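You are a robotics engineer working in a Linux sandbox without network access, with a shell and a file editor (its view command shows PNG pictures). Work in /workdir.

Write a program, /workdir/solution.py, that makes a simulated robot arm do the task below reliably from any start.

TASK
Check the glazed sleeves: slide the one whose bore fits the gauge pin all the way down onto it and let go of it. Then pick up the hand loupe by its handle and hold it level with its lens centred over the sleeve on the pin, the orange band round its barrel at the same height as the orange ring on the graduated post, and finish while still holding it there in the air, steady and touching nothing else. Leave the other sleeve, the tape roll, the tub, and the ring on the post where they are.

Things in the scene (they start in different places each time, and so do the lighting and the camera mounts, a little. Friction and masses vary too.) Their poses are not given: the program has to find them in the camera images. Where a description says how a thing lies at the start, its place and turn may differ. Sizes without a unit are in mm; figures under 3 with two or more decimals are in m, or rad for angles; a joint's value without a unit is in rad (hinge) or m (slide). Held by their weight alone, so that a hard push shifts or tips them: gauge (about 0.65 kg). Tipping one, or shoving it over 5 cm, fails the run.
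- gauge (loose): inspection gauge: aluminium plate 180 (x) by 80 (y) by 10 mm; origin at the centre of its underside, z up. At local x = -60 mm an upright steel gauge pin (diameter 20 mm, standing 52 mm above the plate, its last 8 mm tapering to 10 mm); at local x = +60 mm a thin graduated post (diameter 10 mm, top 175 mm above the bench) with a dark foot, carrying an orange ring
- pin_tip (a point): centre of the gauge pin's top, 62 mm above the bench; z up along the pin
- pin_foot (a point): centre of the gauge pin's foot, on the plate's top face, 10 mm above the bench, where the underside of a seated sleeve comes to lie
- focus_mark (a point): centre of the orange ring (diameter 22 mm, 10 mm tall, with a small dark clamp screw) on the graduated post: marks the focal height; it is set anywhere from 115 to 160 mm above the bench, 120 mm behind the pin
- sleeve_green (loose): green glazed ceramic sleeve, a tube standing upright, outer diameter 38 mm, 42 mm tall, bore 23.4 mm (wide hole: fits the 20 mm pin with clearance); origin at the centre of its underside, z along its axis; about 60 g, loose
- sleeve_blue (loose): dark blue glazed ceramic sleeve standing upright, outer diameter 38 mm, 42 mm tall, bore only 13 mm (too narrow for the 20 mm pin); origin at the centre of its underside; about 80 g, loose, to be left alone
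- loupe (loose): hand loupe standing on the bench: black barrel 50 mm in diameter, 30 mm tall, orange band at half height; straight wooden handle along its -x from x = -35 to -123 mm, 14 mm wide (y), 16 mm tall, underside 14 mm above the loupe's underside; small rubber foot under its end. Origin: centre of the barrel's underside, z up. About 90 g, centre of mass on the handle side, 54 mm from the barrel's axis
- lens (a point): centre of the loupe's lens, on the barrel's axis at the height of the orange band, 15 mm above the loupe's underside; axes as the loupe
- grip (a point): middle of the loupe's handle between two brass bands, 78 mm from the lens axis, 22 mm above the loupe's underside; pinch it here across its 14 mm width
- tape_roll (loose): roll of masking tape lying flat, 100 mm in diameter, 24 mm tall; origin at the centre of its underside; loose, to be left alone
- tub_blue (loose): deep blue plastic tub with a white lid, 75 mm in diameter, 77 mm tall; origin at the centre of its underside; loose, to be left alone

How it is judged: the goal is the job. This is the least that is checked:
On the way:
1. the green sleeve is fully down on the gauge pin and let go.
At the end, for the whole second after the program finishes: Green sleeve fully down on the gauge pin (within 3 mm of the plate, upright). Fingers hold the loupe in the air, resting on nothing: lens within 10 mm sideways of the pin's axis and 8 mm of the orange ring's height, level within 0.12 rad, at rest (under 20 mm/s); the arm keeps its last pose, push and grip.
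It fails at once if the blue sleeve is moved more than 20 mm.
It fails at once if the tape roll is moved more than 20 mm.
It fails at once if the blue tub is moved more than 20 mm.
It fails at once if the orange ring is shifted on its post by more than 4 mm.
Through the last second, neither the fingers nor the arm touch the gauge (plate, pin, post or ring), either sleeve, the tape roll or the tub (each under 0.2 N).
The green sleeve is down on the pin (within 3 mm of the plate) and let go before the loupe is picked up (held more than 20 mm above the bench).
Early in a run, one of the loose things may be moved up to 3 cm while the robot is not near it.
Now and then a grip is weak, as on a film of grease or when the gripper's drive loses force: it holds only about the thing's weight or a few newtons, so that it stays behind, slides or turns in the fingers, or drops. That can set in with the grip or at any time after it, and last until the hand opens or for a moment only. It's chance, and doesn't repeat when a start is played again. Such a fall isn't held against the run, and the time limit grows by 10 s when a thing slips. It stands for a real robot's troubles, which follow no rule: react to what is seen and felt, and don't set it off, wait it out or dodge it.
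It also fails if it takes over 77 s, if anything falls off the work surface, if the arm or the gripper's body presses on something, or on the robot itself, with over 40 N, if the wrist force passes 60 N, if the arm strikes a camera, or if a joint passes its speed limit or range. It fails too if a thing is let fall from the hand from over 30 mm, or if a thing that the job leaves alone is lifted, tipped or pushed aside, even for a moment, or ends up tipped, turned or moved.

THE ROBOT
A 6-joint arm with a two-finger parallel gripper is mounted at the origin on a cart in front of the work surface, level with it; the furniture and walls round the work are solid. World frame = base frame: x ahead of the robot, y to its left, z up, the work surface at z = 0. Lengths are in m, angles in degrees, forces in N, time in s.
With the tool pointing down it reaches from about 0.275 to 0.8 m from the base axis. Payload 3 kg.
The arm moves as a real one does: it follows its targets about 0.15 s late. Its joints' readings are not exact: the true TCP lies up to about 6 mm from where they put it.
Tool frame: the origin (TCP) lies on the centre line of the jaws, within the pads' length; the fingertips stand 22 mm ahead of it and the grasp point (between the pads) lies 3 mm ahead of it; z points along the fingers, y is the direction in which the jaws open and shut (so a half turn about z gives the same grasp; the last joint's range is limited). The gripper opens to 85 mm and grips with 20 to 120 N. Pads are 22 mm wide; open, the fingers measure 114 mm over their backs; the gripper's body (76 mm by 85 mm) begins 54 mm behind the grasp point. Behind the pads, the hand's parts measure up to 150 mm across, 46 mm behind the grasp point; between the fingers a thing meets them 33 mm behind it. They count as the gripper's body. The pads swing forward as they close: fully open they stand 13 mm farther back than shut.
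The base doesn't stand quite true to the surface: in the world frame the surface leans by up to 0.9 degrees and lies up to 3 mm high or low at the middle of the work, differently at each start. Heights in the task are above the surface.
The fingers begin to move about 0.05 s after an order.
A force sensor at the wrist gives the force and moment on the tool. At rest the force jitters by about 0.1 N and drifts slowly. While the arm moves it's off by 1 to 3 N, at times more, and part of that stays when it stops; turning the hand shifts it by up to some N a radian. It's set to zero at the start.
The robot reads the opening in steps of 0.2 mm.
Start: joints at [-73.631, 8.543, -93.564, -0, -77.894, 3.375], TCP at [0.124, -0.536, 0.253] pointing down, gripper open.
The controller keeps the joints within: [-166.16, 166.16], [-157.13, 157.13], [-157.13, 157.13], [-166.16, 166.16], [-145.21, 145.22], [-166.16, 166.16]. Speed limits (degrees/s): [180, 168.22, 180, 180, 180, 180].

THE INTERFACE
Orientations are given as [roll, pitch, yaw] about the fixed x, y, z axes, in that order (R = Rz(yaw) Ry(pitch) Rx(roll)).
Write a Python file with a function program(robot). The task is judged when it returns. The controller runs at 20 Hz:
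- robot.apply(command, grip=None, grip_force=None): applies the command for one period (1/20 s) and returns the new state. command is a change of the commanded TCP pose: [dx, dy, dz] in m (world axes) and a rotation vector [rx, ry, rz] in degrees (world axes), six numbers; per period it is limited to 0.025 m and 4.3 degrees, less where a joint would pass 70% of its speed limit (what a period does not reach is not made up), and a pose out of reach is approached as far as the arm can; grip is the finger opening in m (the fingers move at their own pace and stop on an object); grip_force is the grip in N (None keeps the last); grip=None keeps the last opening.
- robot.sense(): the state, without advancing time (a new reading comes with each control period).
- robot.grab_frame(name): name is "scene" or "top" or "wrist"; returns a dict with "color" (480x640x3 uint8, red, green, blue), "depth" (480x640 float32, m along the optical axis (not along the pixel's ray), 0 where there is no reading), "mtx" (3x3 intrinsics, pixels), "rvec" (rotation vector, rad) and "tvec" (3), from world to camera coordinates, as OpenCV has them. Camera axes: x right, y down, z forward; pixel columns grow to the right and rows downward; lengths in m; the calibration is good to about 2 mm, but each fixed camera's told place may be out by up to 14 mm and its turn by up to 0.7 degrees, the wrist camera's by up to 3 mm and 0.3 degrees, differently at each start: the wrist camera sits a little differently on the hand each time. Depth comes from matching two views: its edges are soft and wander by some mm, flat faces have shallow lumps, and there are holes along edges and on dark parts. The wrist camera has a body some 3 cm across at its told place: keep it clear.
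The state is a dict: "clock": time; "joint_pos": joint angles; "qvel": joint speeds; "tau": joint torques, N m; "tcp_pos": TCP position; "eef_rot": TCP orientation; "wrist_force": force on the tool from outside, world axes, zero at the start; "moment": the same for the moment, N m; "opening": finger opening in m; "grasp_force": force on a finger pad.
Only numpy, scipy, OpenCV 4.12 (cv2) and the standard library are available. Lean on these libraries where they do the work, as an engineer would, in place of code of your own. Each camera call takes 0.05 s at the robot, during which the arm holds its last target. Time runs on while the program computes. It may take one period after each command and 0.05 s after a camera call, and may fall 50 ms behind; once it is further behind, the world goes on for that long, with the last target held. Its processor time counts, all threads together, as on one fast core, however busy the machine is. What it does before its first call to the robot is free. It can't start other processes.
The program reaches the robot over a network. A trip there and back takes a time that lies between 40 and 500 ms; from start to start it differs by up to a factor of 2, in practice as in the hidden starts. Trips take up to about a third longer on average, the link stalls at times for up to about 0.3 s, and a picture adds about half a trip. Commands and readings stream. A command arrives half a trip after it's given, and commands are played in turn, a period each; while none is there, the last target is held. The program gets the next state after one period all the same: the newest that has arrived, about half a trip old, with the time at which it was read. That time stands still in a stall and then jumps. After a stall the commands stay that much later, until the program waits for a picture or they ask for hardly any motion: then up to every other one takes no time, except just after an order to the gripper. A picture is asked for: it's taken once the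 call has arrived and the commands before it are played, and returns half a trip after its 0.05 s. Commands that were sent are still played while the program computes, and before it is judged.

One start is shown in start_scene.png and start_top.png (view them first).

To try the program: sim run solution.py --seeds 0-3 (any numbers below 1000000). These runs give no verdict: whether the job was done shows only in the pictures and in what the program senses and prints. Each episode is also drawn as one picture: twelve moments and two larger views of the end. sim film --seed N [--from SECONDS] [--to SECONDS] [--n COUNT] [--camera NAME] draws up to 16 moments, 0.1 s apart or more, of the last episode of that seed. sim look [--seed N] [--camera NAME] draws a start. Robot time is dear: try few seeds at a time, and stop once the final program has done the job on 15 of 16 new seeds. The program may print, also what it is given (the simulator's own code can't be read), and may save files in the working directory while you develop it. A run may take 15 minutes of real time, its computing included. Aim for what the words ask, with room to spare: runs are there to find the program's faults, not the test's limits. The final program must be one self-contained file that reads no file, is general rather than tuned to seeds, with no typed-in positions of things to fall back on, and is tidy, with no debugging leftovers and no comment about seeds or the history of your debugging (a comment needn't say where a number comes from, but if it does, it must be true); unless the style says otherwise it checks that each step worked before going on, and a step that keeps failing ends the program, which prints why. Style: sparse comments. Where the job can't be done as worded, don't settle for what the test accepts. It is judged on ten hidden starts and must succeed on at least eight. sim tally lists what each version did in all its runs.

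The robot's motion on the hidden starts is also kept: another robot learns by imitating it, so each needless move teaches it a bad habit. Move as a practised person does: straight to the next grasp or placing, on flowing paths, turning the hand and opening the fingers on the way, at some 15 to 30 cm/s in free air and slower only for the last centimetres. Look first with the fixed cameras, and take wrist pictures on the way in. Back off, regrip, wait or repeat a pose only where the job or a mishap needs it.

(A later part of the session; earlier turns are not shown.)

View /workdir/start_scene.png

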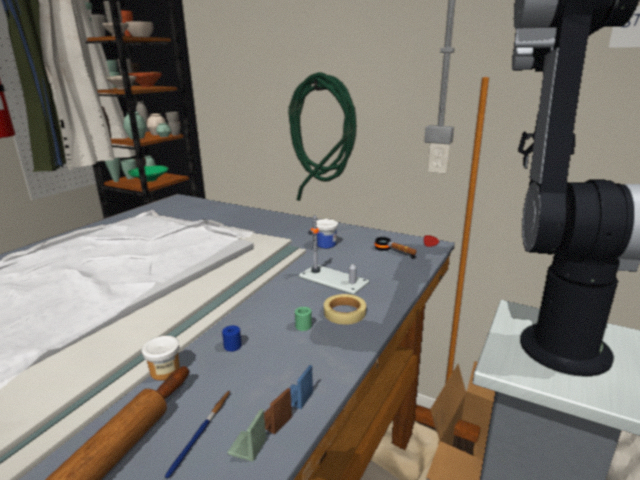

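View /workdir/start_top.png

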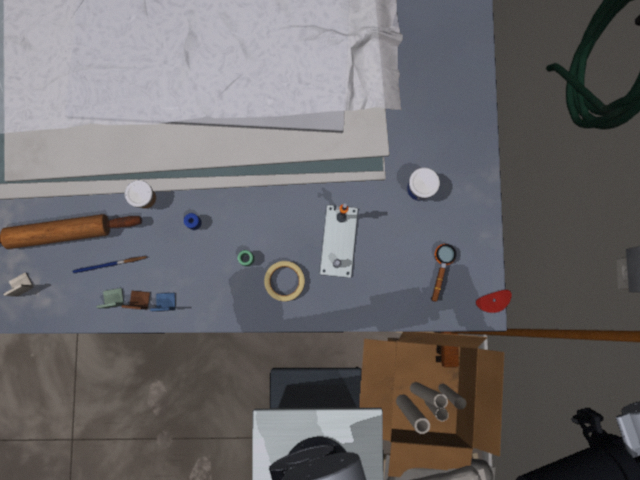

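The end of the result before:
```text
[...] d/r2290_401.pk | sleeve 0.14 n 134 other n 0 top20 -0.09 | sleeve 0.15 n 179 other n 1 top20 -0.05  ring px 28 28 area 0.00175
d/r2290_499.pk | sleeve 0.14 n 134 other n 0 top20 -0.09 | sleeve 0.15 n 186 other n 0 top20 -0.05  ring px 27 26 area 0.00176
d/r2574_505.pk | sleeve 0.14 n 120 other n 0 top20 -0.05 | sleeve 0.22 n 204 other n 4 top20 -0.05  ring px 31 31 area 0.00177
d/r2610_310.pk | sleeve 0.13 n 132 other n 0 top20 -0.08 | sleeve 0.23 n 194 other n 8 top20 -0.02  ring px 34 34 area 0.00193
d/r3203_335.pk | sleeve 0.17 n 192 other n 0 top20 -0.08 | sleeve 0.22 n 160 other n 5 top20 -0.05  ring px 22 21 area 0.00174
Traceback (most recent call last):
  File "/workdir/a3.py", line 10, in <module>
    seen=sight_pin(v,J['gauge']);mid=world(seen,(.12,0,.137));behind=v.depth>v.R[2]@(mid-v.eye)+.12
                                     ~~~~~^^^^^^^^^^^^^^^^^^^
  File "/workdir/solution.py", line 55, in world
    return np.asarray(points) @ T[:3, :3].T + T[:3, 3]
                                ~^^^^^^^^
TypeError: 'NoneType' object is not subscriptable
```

```bash
cd /workdir; sed -n '1,30p;160,900p' solution.py | head -420; awk 'length>120{print FILENAME": "FNR}' solution.py
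```

```bash
cd /workdir; sed -n '545,1000p' solution.py
```

```text
"""Seat the green sleeve on the gauge pin, then hold the loupe over it at the ring's height."""
import cv2
import numpy as np
from scipy.ndimage import convolve1d
from scipy.optimize import least_squares
from scipy.spatial.transform import Rotation

cv2.setNumThreads(1)

DT = 0.05
FAST, NEAR, SLOW = 0.28, 0.16, 0.06   # m/s
TURN_RATE = 72.0                      # deg/s
WRIST_RANGE, LEANING_RANGE = 156, 120  # hand yaw either side of the arm's bearing, deg
TRIES = 5

PLATE_TOP, PIN_TOP, POST_TOP, PIN_TO_POST = 0.010, 0.062, 0.175, 0.120
SLEEVE_R, BORE_R, SLEEVE_HALF = 0.019, 0.0117, 0.021
SEAT = PLATE_TOP + SLEEVE_HALF        # height of the seated sleeve's centre
LENS_Z, GRIP_X, HANDLE_WIDTH = 0.015, -0.078, 0.014
GRIP = np.array([GRIP_X, 0, 0.022])
SLEEVE_TCP, LOUPE_TCP = 0.013, 0.031  # TCP above the sleeve's centre and the loupe's underside
SLEEVE_OPEN, LOUPE_OPEN = 0.062, 0.042
SLEEVE_FORCE, LOUPE_FORCE, FIRM_FORCE = 30.0, 70.0, 18.0
LOOK_HEIGHT = 0.125
PAD_FRONT = 0.011                     # tool x of the pads' side towards the wrist camera


class Mishap(Exception):
    """A step went wrong and can be tried again."""

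                   box(p, (-0.043, 0.043), 0.043, (-0.300, -0.045)),
                   box(p, (0.030, 0.098), 0.028, (-0.160, -0.100))], 0)


def fit(shape, points, start, free=(0, 1, 2, 3, 4, 5)):
    """Refine a shape's pose on points; returns it and how well they lie on its surface, 0 to 1."""
    points = local(start, thin(points, 700))
    free = list(free)

    def step(x):
        d = np.zeros(6)
        d[free] = x
        return frame(d[:3] / 1000, *d[3:])

    def misfit(x):
        return np.r_[1000 * shape(local(step(x), points)), 0.01 * x]

    x = np.zeros(len(free))
    for scale in (3.0, 0.7):
        x = least_squares(misfit, x, loss="cauchy", f_scale=scale, ftol=1e-3, max_nfev=25).x
    return start @ step(x), np.mean(np.exp(-(misfit(x)[:len(points)] / 1.8) ** 2))


# ---------------------------------------------------------------- pictures

def camera_of(shot):
    T = np.eye(4)
    T[:3, :3], T[:3, 3] = cv2.Rodrigues(np.asarray(shot["rvec"], float))[0], np.ravel(shot["tvec"])
    return inv(T)


def unproject(shot, camera, step):
    """Intrinsics, depth, pixel rays and points of every step-th pixel."""
    K = np.diag([1 / step, 1 / step, 1]) @ shot["mtx"]
    depth = shot["depth"][::step, ::step]
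    v, u = np.indices(depth.shape, dtype=np.float32)
    rays = np.dstack([u, v, np.ones_like(u)]) @ (camera[:3, :3] @ inv(K)).T.astype(np.float32)
    return K, depth, rays, camera[:3, 3].astype(np.float32) + rays * depth[..., None]


def mount_error(shot, mount):
    """How far the open pads seem to be from their place in the tool frame."""
    _, depth, _, points = unproject(shot, mount, 1)
    p = points[(depth > 0) & (abs(points[..., 2] + 0.010) < 0.010)]
    x, y = p[:, 0], p[:, 1]
    faces = [y[(abs(x) < 0.007) & (abs(side * y - 0.043) < 0.008)] for side in (1, -1)]
    fronts = x[(abs(abs(y) - 0.0475) < 0.0025) & (x > 0)]
    if min(len(fronts), *map(len, faces)) < 50:
        return np.zeros(3)
    error = [np.median(fronts) - PAD_FRONT, np.mean([np.median(f) for f in faces]), 0]
    return np.clip(error, -0.004, 0.004)


class View:
    """A picture as points in the world, with the bench's plane and colour found in it."""

    def __init__(self, shot, camera, step=1, plane=None):
        self.R, self.eye = camera[:3, :3].T, camera[:3, 3]
        self.K, self.depth, self.rays, self.points = unproject(shot, camera, step)
        self.valid = self.depth > 0
        self.plane = self.fit_bench() if plane is None else plane
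        self.h = np.where(self.valid, self.height(self.points), -1)
        rgb = shot["color"][::step, ::step].astype(np.float32) + 4
        self.rgb = rgb / np.median(rgb[abs(self.h) < 0.003][::20], 0)
        r, g, b = cv2.split(self.rgb)
        self.light = np.minimum(np.minimum(r, g), b)
        self.dark = b < 0.72
        self.greenness = g / np.maximum(r, b) - 1.17
        self.green = self.greenness > 0
        self.wood = (r > 1.25 * g) & (r > 1.7 * b)
        self.orange = (r > 1.6 * g) & (r > 2.4 * b)

    def fit_bench(self):
        p = self.points[::2, ::2][self.valid[::2, ::2]]
        p = thin(p[(abs(p[:, 2]) < 0.04) & (norm(p[:, :2], axis=1) < 0.75) & (p[:, 0] > 0.275)], 2000)
        if len(p) < 200:
            raise Mishap("the bench is not in view")
        A, z = np.c_[p[:, :2], np.ones(len(p))], p[:, 2]
        band = 0.001 + 0.0015 * self.eye[2]
        trios = np.random.default_rng(0).integers(len(p), size=(150, 3))
        planes = (np.linalg.pinv(A[trios]) @ z[trios][..., None])[..., 0]
        off = z - planes @ A.T
        votes = (abs(off) < band).sum(1) - 2 * (off < -3 * band).sum(1)
        plane = planes[np.argmax(np.where(norm(planes[:, :2], axis=1) < 0.06, votes, -np.inf))]
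        for _ in range(4):
            on = abs(z - A @ plane) < band
            plane = np.linalg.lstsq(A[on], z[on], rcond=None)[0]
        return plane

    def height(self, p):
        return p[..., 2] - p[..., 0] * self.plane[0] - p[..., 1] * self.plane[1] - self.plane[2]

    def on_bench(self, xy, yaw=0.0, h=0.0):
        """A frame h above the bench, square to it."""
        a, b, c = self.plane
        lean = frame((xy[0], xy[1], a * xy[0] + b * xy[1] + c), 0, -np.degrees(a), np.degrees(b))
        return lean @ frame((0, 0, h), yaw)

    def at_height(self, rays, h):
        fall = rays[..., 2] - rays[..., :2] @ self.plane[:2]
        return self.eye + rays * ((h - self.height(self.eye)) / fall)[..., None]

    def project(self, p):
        q = (p - self.eye) @ (self.K @ self.R).T
        return q[..., :2] / q[..., 2:]

    def search(self, seeds, terms, yaws=np.arange(0, 360, 6)):
        """Best upright pose for a pattern of (image, points, weight), and its score."""
        terms = [(cv2.blur(image.astype(np.float32), (2, 2)), p, w) for image, p, w in terms]

        def best(spots, angles):
            turns = Rotation.from_euler("z", angles, degrees=True).as_matrix()
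            score = 0
            for image, p, weight in terms:
                uv = self.project(spots[:, None, None] + p @ turns.transpose(0, 2, 1))
                uv = uv.reshape(len(spots), -1, 2).astype(np.float32) + 0.5
                seen = cv2.remap(image, uv, None, cv2.INTER_LINEAR)
                score = score + weight * seen.reshape(len(spots), len(angles), -1).mean(2)
            i, j = np.unravel_index(np.argmax(score), score.shape)
            return spots[i], angles[j], score[i, j]

        seeds = in_reach(seeds)
        if not len(seeds):
            return None, 0.0
        spot, yaw, score = best(thin(voxels(seeds, 0.006), 400), np.asarray(yaws, float))
        for size in (0.003, 0.001):
            shifts = size * np.arange(-2, 3)
            spot, yaw, score = best(spot + grid(shifts, shifts), yaw + 600 * shifts)
        return self.on_bench(spot, yaw, self.height(spot)), score

    def near(self, mask, centre, radius):
        p = self.points[mask & self.valid]
        return p[norm(p - centre, axis=1) < radius]


def plate_pattern(inside, outside, z):
    """Points on and just off the plate, from the pin, z up to the plate's top."""
    def outline(m):
        xs, ys = np.linspace(-0.01, 0.13, 7), np.linspace(-0.025, 0.025, 4)
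        return np.vstack([grid(xs, (-0.04 - m, 0.04 + m), z), grid((-0.03 - m, 0.15 + m), ys, z)])
    return outline(-inside), outline(outside)


def spot_gauge(view):
    """The gauge from afar: a bright plate with the orange ring over one end."""
    mid = 0.137
    seeds = view.at_height(view.rays[view.orange & ~(abs(view.h) < 0.09)], mid)
    inner, outer = (p - (PIN_TO_POST, 0, 0) for p in plate_pattern(0.005, 0.007, PLATE_TOP - mid))
    bright = np.log(np.clip(view.light, 0.5, 1.5))
    post, score = view.search(seeds, [(bright, inner, 1), (bright, outer, -1)])
    return post @ frame((-PIN_TO_POST, 0, -view.height(post[:3, 3]))) if score > 0.15 else None


def spot_sleeve(view):
    mask = view.green & (view.h > 0.015) & (view.h < 0.12)
    seeds = in_reach(np.c_[view.points[mask], view.greenness[mask]])
    if len(seeds) < 15:
        return None
    some = thin(seeds, 300)
    gap = norm(some[:, None, :3] - some[:, :3], axis=2)
    greenest = some[np.argmax((gap < 0.03) @ some[:, 3] ** 2), :3]
    seeds = seeds[norm(seeds[:, :3] - greenest, axis=1) < 0.05, :3]
    top = np.percentile(view.height(seeds), 90)
    centre = seeds[view.height(seeds) > top - 0.01].mean(0)
    return view.on_bench(centre, 0, max(top - SLEEVE_HALF, SLEEVE_R))


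def spot_loupe(view, least=1.4):
    """A wooden bar of the handle's size with a dark ring at one end."""
    seeds = view.points[view.wood & (view.h > 0.012) & (view.h < 0.1)]
    xs = np.linspace(-0.038, 0.038, 8)
    grip, score = view.search(seeds, [
        (view.wood, grid(xs, (-0.003, 0.003)), 1),
        (view.wood, grid(xs[::2], (-0.014, 0.014)), -1),
        (view.wood, grid((-0.051, 0.078), (0,)), -0.5),
        (view.h > 0.009, circle(0.016, x=-GRIP_X, count=6), 0.6),
        (view.dark, circle(0.0225, x=-GRIP_X, count=10), 0.6),
        (view.dark, circle(0.010, x=-GRIP_X, count=4), -0.4)], np.arange(0, 360, 9))
    if score < least:
        return None
    return grip @ frame((-GRIP_X, 0, -min(0.030, view.height(grip[:3, 3]))))


def measure_gauge(view, guess):
    """Pin and plate from close by; the frame is on the bench under the pin, x towards the post."""
    tip = abs(view.h - PIN_TOP + 0.002) < 0.005
    plate, bench = abs(view.h - PLATE_TOP) < 0.004, abs(view.h) < 0.004
    inner, outer = plate_pattern(0.003, 0.003, PLATE_TOP - PIN_TOP)
    seeds = view.near(tip & ~view.green, world(guess, (0, 0, PIN_TOP)), 0.08)
    top, score = view.search(seeds, [
        (tip, circle(0.004, count=8), 1), (plate, inner, 1), (bench, inner, -1), (bench, outer, 1)],
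        heading(guess) + np.arange(-30, 31, 3))
    if score < 1.3:
        return None
    gauge = view.on_bench(top[:3, 3], heading(top))
    points = view.near((view.h > 0.035) & ~view.green, world(gauge, (0, 0, 0.05)), 0.02)
    gauge, share = fit(pin_shape, points, gauge, free=(0, 1))
    return gauge if share > 0.4 else None


def measure_sleeve(view, guess):
    """The sleeve's pose, standing, lying or in the hand, its z axis never downward."""
    green = cv2.erode(view.green.astype(np.uint8), np.ones((3, 3))) > 0
    points = view.near(green, guess[:3, 3], 0.06)
    if len(points) < 80:
        return None
    pose, share = fit(sleeve_shape, points, guess, free=(0, 1, 2, 4, 5))
    if share < 0.72:
        mean = points.mean(0)
        centre = mean + 0.010 * (mean - view.eye) / norm(mean - view.eye)
        starts = [frame(centre)] + [frame(centre, yaw, 55) for yaw in range(0, 360, 90)]
        starts += [frame(centre, yaw, 90) for yaw in range(0, 180, 45)]
        fits = [fit(sleeve_shape, thin(points, 250), s, free=(0, 1, 2, 4, 5)) for s in starts]
        pose, share = max(fits + [(pose, share)], key=lambda f: f[1])
    if share < 0.55:
        return None
    return pose if pose[2, 2] > 0 else pose @ DOWN


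def measure_loupe(view, guess, mask=True, free=(0, 1, 2, 3, 4, 5)):
    """The loupe's pose near a guess that may be off in pitch; None if it doesn't fit what is seen."""
    wood = cv2.erode(view.wood.astype(np.uint8), np.ones((3, 3))) > 0
    handle = view.near(wood & mask, world(guess, GRIP), 0.065)
    handle = handle[abs(local(guess, handle)[:, 1]) < 0.007]
    if len(handle) < 30:
        return None
    side = local(guess, handle)[:, ::2].astype(np.float32)
    dx, dz, _, _ = cv2.fitLine(side, cv2.DIST_WELSCH, 0.002, 1e-4, 1e-3).ravel()
    pose = guess @ pivot(GRIP, (np.degrees(np.arctan2(-dz, dx)) + 60) % 180 - 60)
    pose = pose @ frame((0, 0, np.median(local(pose, handle)[:, 2]) - 0.030))
    points = view.near((view.h > 0.012) & mask, world(pose, (-0.05, 0, 0.02)), 0.1)
    points = points[loupe_shape(local(pose, points)) < 0.009]
    if len(points) < 60:
        return None
    # The barrel's inner and outer walls can be mistaken for each other, so start on either side too.
    fits = [fit(loupe_shape, thin(points, 400), pose @ frame((dx, 0, 0)), free) for dx in (0, -0.005, 0.005)]
    pose = max(fits, key=lambda f: f[1])[0]
    pose, share = fit(loupe_shape, points[loupe_shape(local(pose, points)) < 0.003], pose, free)
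    agree = np.mean(abs(loupe_shape(local(pose, handle))) < 0.002)
    return pose if share > 0.6 and agree > 0.7 else None


def locate_sleeve(view):
    guess = spot_sleeve(view)
    return None if guess is None else measure_sleeve(view, guess)


def locate_loupe(view):
    guess = spot_loupe(view, least=1.1)
    return None if guess is None else measure_loupe(view, guess)


def sight(view, mask, channel, point, radius):
    """Ray to the middle of the largest patch near a point, and the patch's area there."""
    count, labels, stats, centres = cv2.connectedComponentsWithStats(mask.astype(np.uint8))
    scale = view.K[0, 0] / (view.R[2] @ (point - view.eye))
    area = stats[1:, 4] * (norm(centres[1:] - view.project(point), axis=1) < radius * scale)
    if count < 2 or area.max() < 12:
        return None, 0.0
    patch = (labels == 1 + np.argmax(area)).astype(np.uint8)
    wider = cv2.dilate(patch, np.ones((5, 5)))
    x, y, w, h = cv2.boundingRect(wider)
    crop = np.s_[y:y + h, x:x + w]
    tint = (view.rgb[crop][..., channel] - view.rgb[crop].mean(2)) * wider[crop]
    fine = cv2.resize(tint, None, fx=4, fy=4) > 0.5 * np.median(tint[patch[crop] > 0])
    hull = cv2.moments(cv2.convexHull(cv2.findNonZero(fine.astype(np.uint8))))
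    uv = (np.array([hull["m10"], hull["m01"]]) / hull["m00"] - 1.5) / 4 + (x, y)
    return np.r_[uv, 1] @ inv(view.K).T @ view.R, hull["m00"] / (4 * scale) ** 2


def sight_pin(view, gauge):
    """Where a side view puts the seated sleeve: the landmark that takes out that camera's error."""
    ray, area = sight(view, view.green, 1, world(gauge, (0, 0, SEAT)), 0.07)
    return view.on_bench(view.at_height(ray, SEAT), heading(gauge)) if area > 0.0012 else None


def sight_ring(view, gauge):
    middle = world(gauge, (PIN_TO_POST, 0, 0.137))
    behind = view.depth > view.R[2] @ (middle - view.eye) + 0.12
    ray, area = sight(view, view.orange & ~behind, 0, middle, 0.035)
    if ray is None:
        return None
    gap = world(gauge, (PIN_TO_POST, 0, 0)) - view.eye
    height = np.linalg.lstsq(np.c_[ray, -gauge[:3, 2]], gap, rcond=None)[0][1]
    return height if 0.108 < height < 0.167 else None


# ---------------------------------------------------------------- motion

class Arm:
    def __init__(self, robot):
        self.robot = robot
        self.state = robot.sense()
        self.target = frame(self.state["tcp_pos"], *self.state["eef_rot"][::-1])
        self.opening, self.force = self.state["opening"], None
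        self.order = {}
        self.load = None   # the held thing's shape
        self.held = None   # its pose in the tool frame

    def step(self, target):
        turn = Rotation.from_matrix(target[:3, :3] @ self.target[:3, :3].T).as_rotvec(degrees=True)
        self.state = self.robot.apply(np.r_[target[:3, 3] - self.target[:3, 3], turn], **self.order)
        self.target, self.order = target, {}

    def picture(self, camera):
        shot = self.robot.grab_frame(camera)
        self.state = self.robot.sense()
        return shot

    def wait(self, seconds, done=lambda: False):
        for _ in range(round(seconds / DT)):
            if done():
                return True
            self.step(self.target)
        return done()

    def dropped(self):
        return self.load is not None and self.state["opening"] < self.opening - 0.005

    def firm(self):
        return self.state["grasp_force"] > FIRM_FORCE

    def arrived(self):
        return norm(self.state["tcp_pos"] - self.target[:3, 3]) < 0.0025

    def move(self, *legs, limit=15.0):
        """Flow through (frame, speed) legs; stops early and raises on a push or a lost load."""
        poses, times = [to_pose(self.target)], [0.0]
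        for target, speed in legs:
            poses.append(to_pose(target))
            d = poses[-1] - poses[-2]
            times.append(times[-1] + max(norm(d[:3]) / speed, norm(d[3:]) / TURN_RATE, 1e-3))
        window = np.hanning(11)[1:-1]
        clock = np.arange(-4, times[-1] / DT + 5) * DT
        path = np.array([np.interp(clock, times, p) for p in np.transpose(poses)]).T
        path = convolve1d(path, window / window.sum(), axis=0, mode="nearest")
        pressed = norm(self.state["wrist_force"]) + 8
        for i in range(1, len(path)):
            self.step(to_frame(path[i]))
            if norm(self.state["wrist_force"]) > (max(limit, pressed) if i < 25 else limit):
                for back in range(1, 9):
                    self.step(to_frame(path[max(i - back, 0)]))
                raise Mishap("met something on the way")
            if self.dropped():
                for ahead in (0.8, 1.4, 1.8, 2.0):
                    self.step(to_frame(path[i] + ahead * (path[i] - path[i - 1])))
                raise Mishap("it slipped out of the fingers")

    def open(self, opening):
        """The order goes out with the next command."""
        self.load, self.opening, self.order = None, opening, {"grip": opening}

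    def await_open(self):
        if not self.wait(2.5, lambda: self.state["opening"] > self.opening - 0.012):
            raise Failure("the fingers don't open")

    def close(self, force):
        self.force, self.order = force, {"grip": 0.0, "grip_force": force}
        self.step(self.target)

    def ease(self, opening):
        self.order = {"grip": opening}

    def await_grip(self, shape, pose, width):
        def shut():
            return self.state["opening"] < width + 0.004

        for _ in range(3):
            self.wait(2.0, shut)
            firm = self.wait(0.6, self.firm)
            if abs(self.state["opening"] - width) > 0.004:
                raise Mishap("the fingers missed it")
            if firm:
                self.load, self.held, self.opening = shape, inv(self.target) @ pose, self.state["opening"]
                return
            print("The grip is weak: gripping again")
            self.open(width + 0.024)
            self.await_open()
            self.close(self.force)
        raise Mishap("the grip stays weak")


class Job:
    def __init__(self, robot):
        self.arm = Arm(robot)
        self.planes = {}   # the bench as each fixed camera has it
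        self.ring = self.landmark = self.gripped = None

    # ------------------------------------------------------------ looking
```

```text
        self.planes = {}   # the bench as each fixed camera has it
        self.ring = self.landmark = self.gripped = None

    # ------------------------------------------------------------ looking

    def fixed_view(self, name):
        shot = self.arm.picture(name)
        view = View(shot, camera_of(shot), plane=self.planes.get(name))
        self.planes[name] = view.plane
        return view

    def wrist_view(self):
        """A wrist picture; its .hand is where the hand was when it was taken."""
        shot = self.arm.picture("wrist")
        hand = camera_of(shot) @ inv(self.told_mount)
        view = View(shot, hand @ self.mount, step=2)
        view.hand = hand
        return view

    def survey(self):
        shot = self.arm.picture("wrist")
        self.told_mount = inv(self.arm.target) @ camera_of(shot)
        self.mount = frame(-mount_error(shot, self.told_mount)) @ self.told_mount
        for _ in range(3):
            view = self.bench = self.fixed_view("top")
            found = {"gauge": spot_gauge(view), "green sleeve": spot_sleeve(view), "loupe": spot_loupe(view)}
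            missing = [name for name, pose in found.items() if pose is None]
            if not missing:
                break
        else:
            raise Failure("can't find the " + ", ".join(missing))
        self.gauge, self.sleeve, self.loupe = found.values()
        self.doubt = 0.025   # how far off the gauge may be until the wrist camera has seen it
        self.sleeve_home = self.loupe_home = None
        self.clutter = voxels(in_reach(view.points[(view.h > 0.015) & (view.h < 0.2)]), 0.012)
        self.forget(lambda q: box(q, (-0.03, 0.15), 0.04, (0, 0.2)), self.gauge)
        self.forget(sleeve_shape, self.sleeve)

    def forget(self, shape, pose):
        self.clutter = self.clutter[shape(local(pose, self.clutter)) > 0.012]

    def note_clutter(self, view):
        """Drop the obstacle points that a wrist picture sees through and add those it shows."""
        uv = view.project(self.clutter)[None].astype(np.float32)
        seen = cv2.remap(view.depth, uv, None, cv2.INTER_NEAREST)[0]
        kept = self.clutter[seen < (self.clutter - view.eye) @ view.R[2] - 0.005]
        even = cv2.morphologyEx(view.depth, cv2.MORPH_GRADIENT, np.ones((3, 3))) < 0.006
        p = voxels(view.points[even & (view.h > 0.015)], 0.008)
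        self.clutter = np.vstack([kept, p[hand_shape(local(view.hand, p), self.arm.opening) > 0.015]])

    def find(self, locate, spot, name):
        """Look for a thing that isn't where it was: from here, then with the arm out of the way."""
        self.arm.move((raised(self.arm.target, self.lift_to(LOOK_HEIGHT)), NEAR))
        for aside in (False, True):
            if aside:
                a = np.radians(bearing(self.arm.target) + (45 if bearing(self.arm.target) > 0 else -45))
                self.travel(frame((0.4 * np.cos(a), 0.4 * np.sin(a), 0.25), np.degrees(a)) @ DOWN)
            for camera in ("top", "scene") if aside else ("wrist", "top", "scene"):
                pose = locate(self.wrist_view()) if camera == "wrist" else spot(self.fixed_view(camera))
                if pose is not None:
                    return pose
        raise Failure(f"can't find the {name} again")

    # ------------------------------------------------------------ planning

    def clearance(self, hand, seating=False):
        """Least gap between the hand with its load and the things on the bench."""
        radius = 0.028 + (0 if seating else self.doubt)
        tall = [circle(radius, z, PIN_TO_POST, 12) for z in np.linspace(0.03, POST_TOP, 8)]
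        tall += [] if seating else [circle(SLEEVE_R + self.doubt, z, count=12) for z in (0.035, PIN_TOP)]
        p = local(hand, np.vstack([self.clutter, world(self.gauge, np.vstack(tall))]))
        p = p[norm(p, axis=1) < 0.22]
        gap = hand_shape(p, SLEEVE_OPEN if seating else self.arm.opening)
        if self.arm.load and not seating:
            gap = np.minimum(gap, self.arm.load(local(self.arm.held, p)))
        return gap.min(initial=0.1)

    def choose(self, hands, clearance=None):
        """Of several hand poses, the one with least turning that leaves room."""
        now = to_pose(self.arm.target)[3]
        hands = sorted(filter(reachable, hands), key=lambda T: abs(to_pose(T)[3] - now))
        best, least = None, np.inf
        for hand in hands:
            turn = abs(to_pose(hand)[3] - now)
            if turn < least:
                cost = turn + 0.4 * max(0, 28 - 1000 * (clearance or self.clearance)(hand)) ** 2
                if cost < least:
                    best, least = hand, cost
        if best is None:
            raise Failure("it is out of reach")
        return best

    def headings(self):
        return heading(self.arm.target) + np.arange(-180, 180, 10)

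    def lift_to(self, height):
        return max(0.0, height - self.bench.height(self.arm.target[:3, 3]))

    def travel(self, goal, lift=0.0, then=()):
        """Rise by lift, take the shortest clear arc to goal and flow on into further legs."""
        start = raised(self.arm.target, lift)
        a, b = to_pose(start), to_pose(goal)
        side = np.cross(b[:3] - a[:3], (0, 0, 1))
        side /= max(norm(side), 1e-6)
        need = min(0.025, self.clearance(start) - 0.003, self.clearance(goal) - 0.003)
        t = np.linspace(0, 1, 11)[1:, None]
        bulges = [(up, out) for up in (0, 0.025, 0.05, 0.09, 0.14) for out in (0, 0.04, -0.04, 0.08, -0.08)]
        best, room = None, -np.inf
        for up, out in sorted(bulges, key=norm):
            arc = a + t * (b - a) + 4 * t * (1 - t) * np.r_[out * side + (0, 0, up), 0, 0, 0]
            if norm(arc[:-1, :2], axis=1).min() < min(0.33, norm(a[:2]) - 0.005, norm(b[:2]) - 0.005):
                continue
            arc = [to_frame(pose) for pose in arc]
            gap = min(self.clearance(hand) for hand in arc)
            if gap > room:
                best, room = arc, gap
            if gap >= need:
                break
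        if room < min(need, 0.005):
            raise Failure("there is no clear path")
        self.arm.move((start, NEAR), *[(hand, FAST) for hand in best], *then)

    def descend(self, hand, rise):
        self.arm.move((raised(hand, rise), NEAR), (raised(hand, 0.015), 0.13), (hand, SLOW), limit=10)

    # ------------------------------------------------------------ the sleeve

    def sleeve_grasp(self, centre, yaw, pitch=0.0):
        over = self.bench.on_bench(centre, yaw, self.bench.height(centre))
        return over @ frame(pitch=pitch) @ frame((0, 0, SLEEVE_TCP)) @ DOWN

    def seated(self):
        x, y, z = local(self.gauge, self.sleeve[:3, 3])
        return not self.doubt and np.hypot(x, y) < 0.005 and abs(z - SEAT) < 0.002 and tilt(self.sleeve) < 6

    def look_at_sleeve(self):
        self.arm.open(SLEEVE_OPEN)
        self.forget(sleeve_shape, self.sleeve)
        hand = self.choose([self.sleeve_grasp(self.sleeve[:3, 3], yaw) for yaw in self.headings()])
        self.travel(raised(hand, LOOK_HEIGHT - self.bench.height(hand[:3, 3])), self.lift_to(0.1))
        for _ in range(8):
            view = self.bench = self.wrist_view()
            sleeve = locate_sleeve(view)
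            if sleeve is None:
                raise Mishap("the sleeve isn't where it was")
            rolling = tilt(sleeve) > 10 and norm(sleeve[:3, 3] - self.sleeve[:3, 3]) > 0.0015
            self.sleeve = sleeve
            if not rolling:
                break
        else:
            raise Mishap("the sleeve is still rolling")
        self.note_clutter(view)
        self.forget(sleeve_shape, sleeve)
        if self.sleeve_home is None:
            self.sleeve_home = view.on_bench(sleeve[:3, 3], 0, SLEEVE_HALF)[:3, 3]
        if self.doubt and abs(view.height(sleeve[:3, 3]) - SEAT) < 0.003:
            self.fix_gauge(view)

    def fix_gauge(self, view):
        gauge = measure_gauge(view, self.gauge)
        if gauge is None:
            return False
        self.gauge, self.doubt = gauge, 0.0
        self.forget(pin_shape, gauge)
        return True

    def pick_sleeve(self):
        """A fallen sleeve is taken with the hand leaning half way towards its axis."""
        centre, axis, lean = self.sleeve[:3, 3], self.sleeve[:3, 2], tilt(self.sleeve)
        if lean < 10:
            hands = [self.sleeve_grasp(centre, yaw) for yaw in self.headings()]
        else:
            yaw = np.degrees(np.arctan2(axis[1], axis[0]))
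            ends = [(yaw, lean)] + [(yaw + 180, 180 - lean)] * bool(lean > 84)
            if len(ends) == 2 and axis @ (centre - self.sleeve_home) < 0:
                ends.reverse()   # a sleeve falls top first, away from where it stood
            for yaw, lean in ends:
                hands = [self.sleeve_grasp(centre, yaw, lean / 2), self.sleeve_grasp(centre, yaw + 180, -lean / 2)]
                hands = [T for T in hands if reachable(T, LEANING_RANGE)]
                if any(self.clearance(T) > 0.006 for T in hands):
                    break
        self.descend(self.choose(hands), 0.055)
        self.arm.close(SLEEVE_FORCE)
        self.arm.await_grip(sleeve_shape, self.sleeve, 2 * SLEEVE_R)

    def sleeve_lean(self):
        """The hand pitch that brings the held sleeve upright."""
        return np.degrees(np.arctan(self.arm.held[0, 2] / self.arm.held[2, 2]))

    def stand_sleeve(self):
        """Stand the sleeve where it first was, to take it again with the hand upright."""
        arm = self.arm
        hands = [self.sleeve_grasp(self.sleeve_home, yaw, np.clip(self.sleeve_lean(), -48, 48))
                 for yaw in self.headings()]
        hand = self.choose([T for T in hands if reachable(T, LEANING_RANGE)])
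        hand = frame(self.sleeve_home - world(hand, arm.held[:3, 3]) + (0, 0, 0.004)) @ hand
        self.travel(raised(hand, 0.05), self.lift_to(0.1), [(raised(hand, 0.015), NEAR), (hand, 0.03)])
        arm.wait(0.2)
        self.sleeve = frame(self.sleeve_home)
        arm.open(SLEEVE_OPEN)
        arm.await_open()

    def look_at_pin(self):
        """Stop short of the pin, where the camera sees it past the sleeve in the hand."""
        arm = self.arm

        def short_of(seat):
            return raised(seat, 0.086) @ frame((-0.052, 0, 0))

        seats = [self.sleeve_grasp(world(self.gauge, (0, 0, SEAT)), yaw) for yaw in self.headings()]
        seat = self.choose(seats, lambda T: min(self.clearance(T, seating=True), self.clearance(short_of(T))))
        by_pin = norm(arm.target[:2, 3] - self.gauge[:2, 3]) < 0.07
        look, lift = short_of(seat), self.lift_to(0.13 if by_pin else 0.09)
        for back in (0.0, 0.03):
            self.travel(look @ frame((-back, 0, -2 * back)), lift)
            view, lift = self.wrist_view(), 0.0
            sleeve = measure_sleeve(view, view.hand @ arm.held)
            if sleeve is None or norm(local(view.hand, sleeve[:3, 3])) > 0.05:
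                raise Mishap("can't see the sleeve in the hand")
            self.bench, arm.held = view, inv(view.hand) @ sleeve
            if self.fix_gauge(view):
                return
        raise Mishap("can't see the pin")

    def slide_on(self):
        arm, gauge = self.arm, self.gauge
        centre = world(gauge, (0, 0, SEAT + 0.0003))
        hand = self.sleeve_grasp(centre, heading(arm.target), self.sleeve_lean())
        hand = frame(centre - world(hand, arm.held[:3, 3])) @ hand
        legs = [(0.068, 0.12), (0.042, 0.04), (0.010, 0.09), (0.0, 0.04)]
        arm.move(*[(frame(h * gauge[:3, 2]) @ hand, speed) for h, speed in legs], limit=10)
        held = arm.held
        arm.open(SLEEVE_OPEN)
        arm.wait(0.2)
        view = self.bench = self.wrist_view()
        self.sleeve = hand @ held
        sleeve = measure_sleeve(view, self.sleeve)
        arm.await_open()
        if sleeve is None:
            raise Mishap("can't see the sleeve on the pin")
        self.sleeve, self.gauge = sleeve, view.on_bench(gauge[:3, 3], heading(gauge))
        if not self.seated():
            raise Mishap("the sleeve isn't down on the pin")

    def fit_sleeve(self):
        arm = self.arm
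        for _ in range(TRIES):
            try:
                if not arm.load:
                    self.look_at_sleeve()
                    if self.seated():
                        return
                    self.pick_sleeve()
                if abs(self.sleeve_lean()) < 15:
                    self.look_at_pin()
                if abs(self.sleeve_lean()) < 15:
                    return self.slide_on()
                self.stand_sleeve()
            except Mishap as why:
                print("Sleeve:", why)
                arm.wait(0.3)
                if not arm.load or arm.dropped():
                    arm.open(SLEEVE_OPEN)
                    arm.await_open()
                    self.sleeve = self.find(locate_sleeve, spot_sleeve, "green sleeve")
        raise Failure("the sleeve can't be got onto the pin")

    # ------------------------------------------------------------ the loupe

    def loupe_grasp(self):
        """Lens towards the camera unless that takes much more turning."""
        now = to_pose(self.arm.target)[3]
        hands = [(self.loupe @ frame((GRIP_X, 0, LOUPE_TCP), flip) @ DOWN, flip / 4) for flip in (0, 180)]
        hands = [(abs(to_pose(hand)[3] - now) + extra, hand) for hand, extra in hands if reachable(hand)]
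        if not hands:
            raise Failure("the loupe is out of reach")
        return min(hands, key=lambda h: h[0])[1]

    def look_at_loupe(self):
        self.loupe = self.bench.on_bench(self.loupe[:3, 3], heading(self.loupe), self.bench.height(self.loupe[:3, 3]))
        look = frame(0.03 * self.loupe[:3, 0]) @ raised(self.loupe_grasp(), LOOK_HEIGHT - LOUPE_TCP)
        self.travel(look, self.lift_to(0.105))
        view = self.bench = self.wrist_view()
        loupe = locate_loupe(view)
        if loupe is None or tilt(loupe) > 40 or view.height(loupe[:3, 3]) < -0.006:
            raise Mishap("can't see it standing where it was")
        self.note_clutter(view)
        self.forget(loupe_shape, loupe)
        standing = view.on_bench(loupe[:3, 3], heading(loupe))
        flat = tilt(inv(standing) @ loupe) < 4 and view.height(loupe[:3, 3]) < 0.003
        self.loupe = standing if flat else loupe
        if flat or self.loupe_home is None:
            self.loupe_home = standing

    def read_ring(self):
        if self.ring is None:
            view = self.fixed_view("scene")
            self.landmark = sight_pin(view, self.gauge)
            if self.landmark is not None:
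                self.ring = sight_ring(view, self.landmark)

    def recheck_gauge(self):
        """A swinging or falling loupe can knock the gauge: if it seems shifted, measure it again."""
        seen = sight_pin(self.fixed_view("scene"), self.gauge)
        if seen is not None and norm(seen[:3, 3] - self.landmark[:3, 3]) < 0.003:
            return
        self.doubt = 0.025
        hands = [self.sleeve_grasp(world(self.gauge, (0, 0, LOOK_HEIGHT)), yaw) for yaw in self.headings()]
        self.travel(self.choose([T @ frame((-0.03, 0, 0)) for T in hands]), self.lift_to(0.105))
        if self.fix_gauge(self.wrist_view()) and seen is not None:
            self.landmark = seen
        self.doubt = 0.0

    def pick_loupe(self):
        arm = self.arm
        arm.open(LOUPE_OPEN)
        self.descend(self.loupe_grasp(), 0.05)
        arm.close(LOUPE_FORCE)
        self.read_ring()
        arm.await_grip(loupe_shape, self.loupe, HANDLE_WIDTH)
        self.gripped = arm.held
        arm.move((raised(arm.target, 0.04), NEAR))
        turn, shift = self.check_loupe()
        if turn > 2.5 or shift > 0.004:
            raise Mishap("it gave way in the fingers")

    def measure_held_loupe(self):
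        """Its pose in the tool frame; where that can't be made out, it is taken to hang down."""
        view = self.wrist_view()
        p = local(view.hand, view.points)
        off_fingers = (p[..., 0] > 0.022) | (abs(p[..., 1]) < 0.0045)
        loupe = measure_loupe(view, view.hand @ self.gripped, off_fingers, free=(0, 1, 2, 4))
        if loupe is not None:
            held = inv(view.hand) @ loupe
            if norm(world(held, GRIP) - world(self.gripped, GRIP)) < 0.015 and tilt(DOWN @ held) < 55:
                return held
        return self.gripped @ pivot(GRIP, 80)

    def check_loupe(self):
        """How far the loupe has turned and slid in the fingers since it was last seen."""
        arm = self.arm
        before, arm.held = arm.held, self.measure_held_loupe()
        if not arm.firm():
            raise Mishap("the grip has gone weak")
        change = inv(before) @ arm.held
        return tilt(change), norm((world(change, GRIP) - GRIP) * (0.4, 0, 1))

    def over_pin(self, yaw):
        return self.gauge @ frame((0, 0, self.ring - LENS_Z), yaw) @ inv(self.arm.held)

    def hold_loupe(self):
        arm = self.arm
        for _ in range(3):
            self.read_ring()
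        if self.ring is None:
            self.put_loupe_back()
            raise Failure("can't see the sleeve on the pin and the ring from the side")
        now = heading(inv(self.gauge) @ arm.target @ arm.held)
        self.travel(self.choose([self.over_pin(now + turn) for turn in range(-180, 180, 10)]))
        for _ in range(3):
            arm.wait(0.6, arm.arrived)
            turn, shift = self.check_loupe()
            if tilt(DOWN @ arm.held) > 12:
                break
            loupe = inv(self.gauge) @ arm.target @ arm.held
            if norm(world(loupe, (0, 0, LENS_Z)) - (0, 0, self.ring)) > 0.0025 or tilt(loupe) > 2:
                arm.move((self.over_pin(heading(loupe)), SLOW))
            elif turn < 0.8 and shift < 0.0015:
                return
        raise Mishap("it gave way in the fingers")

    def lowering(self, spot, dip):
        """Hand poses that set the dipping barrel's edge down and bring the handle level after it."""
        level = spot @ inv(self.gripped)
        grips = [world(spot @ pivot((0.025, 0, 0), angle), GRIP) for angle in np.linspace(dip, 0, 8)]
        grips.insert(0, grips[0] + spot[:3, :3] @ (0.0003 * dip, 0, 0.025))
        return [frame(grip - grips[-1] + (0, 0, 0.002)) @ level for grip in grips]

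    def put_loupe_back(self):
        """In an eased grip, the bench turns the loupe level again."""
        arm = self.arm
        spot = self.loupe_home
        if not reachable(spot @ inv(self.gripped)):
            spot = spot @ frame((-0.098, 0, 0), 180)
        level = spot @ inv(self.gripped)
        if norm(level[:2, 3] - arm.target[:2, 3]) > 0.015:
            arm.load, arm.held = swinging_loupe_shape, self.gripped
            self.travel(raised(level, 0.13), self.lift_to(0.2))
            arm.load, arm.held = loupe_shape, self.measure_held_loupe()
        dip = tilt(inv(self.gripped) @ arm.held)
        for back in (0.0, 0.02, 0.04):
            self.loupe = spot @ frame((-back, 0, 0))
            poised, *hands = self.lowering(self.loupe, dip)
            if dip < 35 or min(self.clearance(poised), self.clearance(hands[0])) > 0.005:
                break
        arm.ease(HANDLE_WIDTH - 0.0003)
        approach = [(poised, NEAR)] if dip > 35 or arm.target[2, 3] > poised[2, 3] else []
        arm.move(*approach, *[(hand, SLOW) for hand in hands], limit=30)
        arm.wait(0.2)
        arm.open(SLEEVE_OPEN)
        arm.await_open()

    def recover_loupe(self):
        arm = self.arm
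        arm.wait(0.2)
        if arm.load and not arm.dropped():
            try:
                return self.put_loupe_back()
            except Mishap as why:
                print("Loupe, setting it down:", why)
        arm.open(SLEEVE_OPEN)
        arm.await_open()
        self.loupe = self.find(locate_loupe, spot_loupe, "loupe")

    def present_loupe(self):
        for _ in range(TRIES):
            carried = False
            try:
                self.look_at_loupe()
                self.pick_loupe()
                carried = True
                return self.hold_loupe()
            except Mishap as why:
                print("Loupe:", why)
            self.recover_loupe()
            if carried:
                self.recheck_gauge()
        raise Failure("the loupe can't be held over the pin")

    def run(self):
        self.survey()
        self.fit_sleeve()
        self.present_loupe()


def program(robot):
    try:
        Job(robot).run()
        print("Done")
    except (Failure, Mishap) as why:
        print("Stopped:", why)
```

```bash
cd /workdir; python3 - <<'E'
exec(open('ed.py').read())
rep("FIRM_FORCE = 30.0, 70.0, 18.0","FIRM_FORCE = 20.0, 70.0, 12.0")
rep('''FAST, NEAR, SLOW = 0.28, 0.16, 0.06   # m/s
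TURN_RATE = 72.0                      # deg/s
''','''FAST, NEAR, SLOW = 0.28, 0.16, 0.06    # m/s
TURN_RATE = 72.0                       # deg/s
''')
rep("    ray, area = sight(view, view.orange","    ray, _ = sight(view, view.orange")
rep('''            if sleeve is None or norm(local(view.hand, sleeve[:3, 3])) > 0.05:
''','''            if len(view.near(view.green, view.hand[:3, 3], 0.05)) < 80:
                arm.load = None
                raise Mishap("it slipped out of the fingers")
            if sleeve is None:
''')
rep("def loupe_grasp(self):","def loupe_grasp(self, wrist=WRIST_RANGE):")
rep("for hand, extra in hands if reachable(hand)]","for hand, extra in hands if reachable(hand, wrist)]")
rep("raised(self.loupe_grasp(), LOOK","raised(self.loupe_grasp(WRIST_RANGE - 10), LOOK")
rep('''        if arm.load and not arm.dropped():
            try:
                return self.put_loupe_back()
            except Mishap as why:
                print("Loupe, setting it down:", why)
        arm.open(SLEEVE_OPEN)
''','''        for _ in range(3):
            if not arm.load or arm.dropped():
                break
            try:
                return self.put_loupe_back()
            except Mishap as why:
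                print("Loupe, setting it down:", why)
            if self.lift_to(0.05):
                break
        else:
            raise Failure("the loupe can't be set down")
        arm.open(SLEEVE_OPEN)
''')
rep('''            except Mishap as why:
                print("Loupe:", why)
            self.recover_loupe()
            if carried:
                self.recheck_gauge()
''','''            except Mishap as why:
                print("Loupe:", why)
            self.recover_loupe()
            if carried:
                self.recheck_gauge()
''')
rep('''        if norm(level[:2, 3] - arm.target[:2, 3]) > 0.015:
            arm.load, arm.held = swinging''','''        if norm(level[:2, 3] - arm.target[:2, 3]) > 0.015 or not self.lift_to(0.1):
            arm.load, arm.held = swinging''')
save()
E
sim run dev.py --seeds 100-103 | grep -v drawn
```

```text
seed 100: ran (29.58 s, 0.45 s of it while the program computed)
  peaks (forces smoothed over 0.04 s; joint_speed as a share of its limit): {'wrist_N': 13.92, 'joint_speed': 0.25}
  printed:
    Loupe: it gave way in the fingers
    done at 26.3667
    log 83_443
    ring 157.7 band du -1.0 dv 0.6 tilt 0.2 | through lens dx 0.4 dy 0.0 (r 18.6) h 158.2 mount [ 1.5339 -0.1445] turned 20 path 2.70
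seed 101: ran (23.36 s, 0.31 s of it while the program computed)
  peaks (forces smoothed over 0.04 s; joint_speed as a share of its limit): {'wrist_N': 12.82, 'joint_speed': 0.52}
  printed:
    done at 20.3917
    log 1574_339
    ev ValueError('zero-size array to reduction operation minimum which has no identity')
seed 102: ran (20.95 s, 0.38 s of it while the program computed)
  peaks (forces smoothed over 0.04 s; joint_speed as a share of its limit): {'wrist_N': 11.16, 'joint_speed': 0.53}
  printed:
    done at 18.2
    log 7407_320
    ring 144.8 band du -0.5 dv 1.2 tilt 0.1 | flipped ring by wrist 145.8 mount [-1.2817  0.1726] turned 160 path 2.18
seed 103: ran (22.43 s, 0.47 s of it while the program computed)
  peaks (forces smoothed over 0.04 s; joint_speed as a share of its limit): {'wrist_N': 14.55, 'joint_speed': 0.45}
  printed:
    done at 19.4
    log 8180_326
    ring 151.2 band du 2.0 dv -1.1 tilt 0.1 | through lens dx -0.0 dy 1.0 (r 18.8) h 153.8 mount [ 1.2353 -1.5461] turned 56 path 2.22
4 run
```

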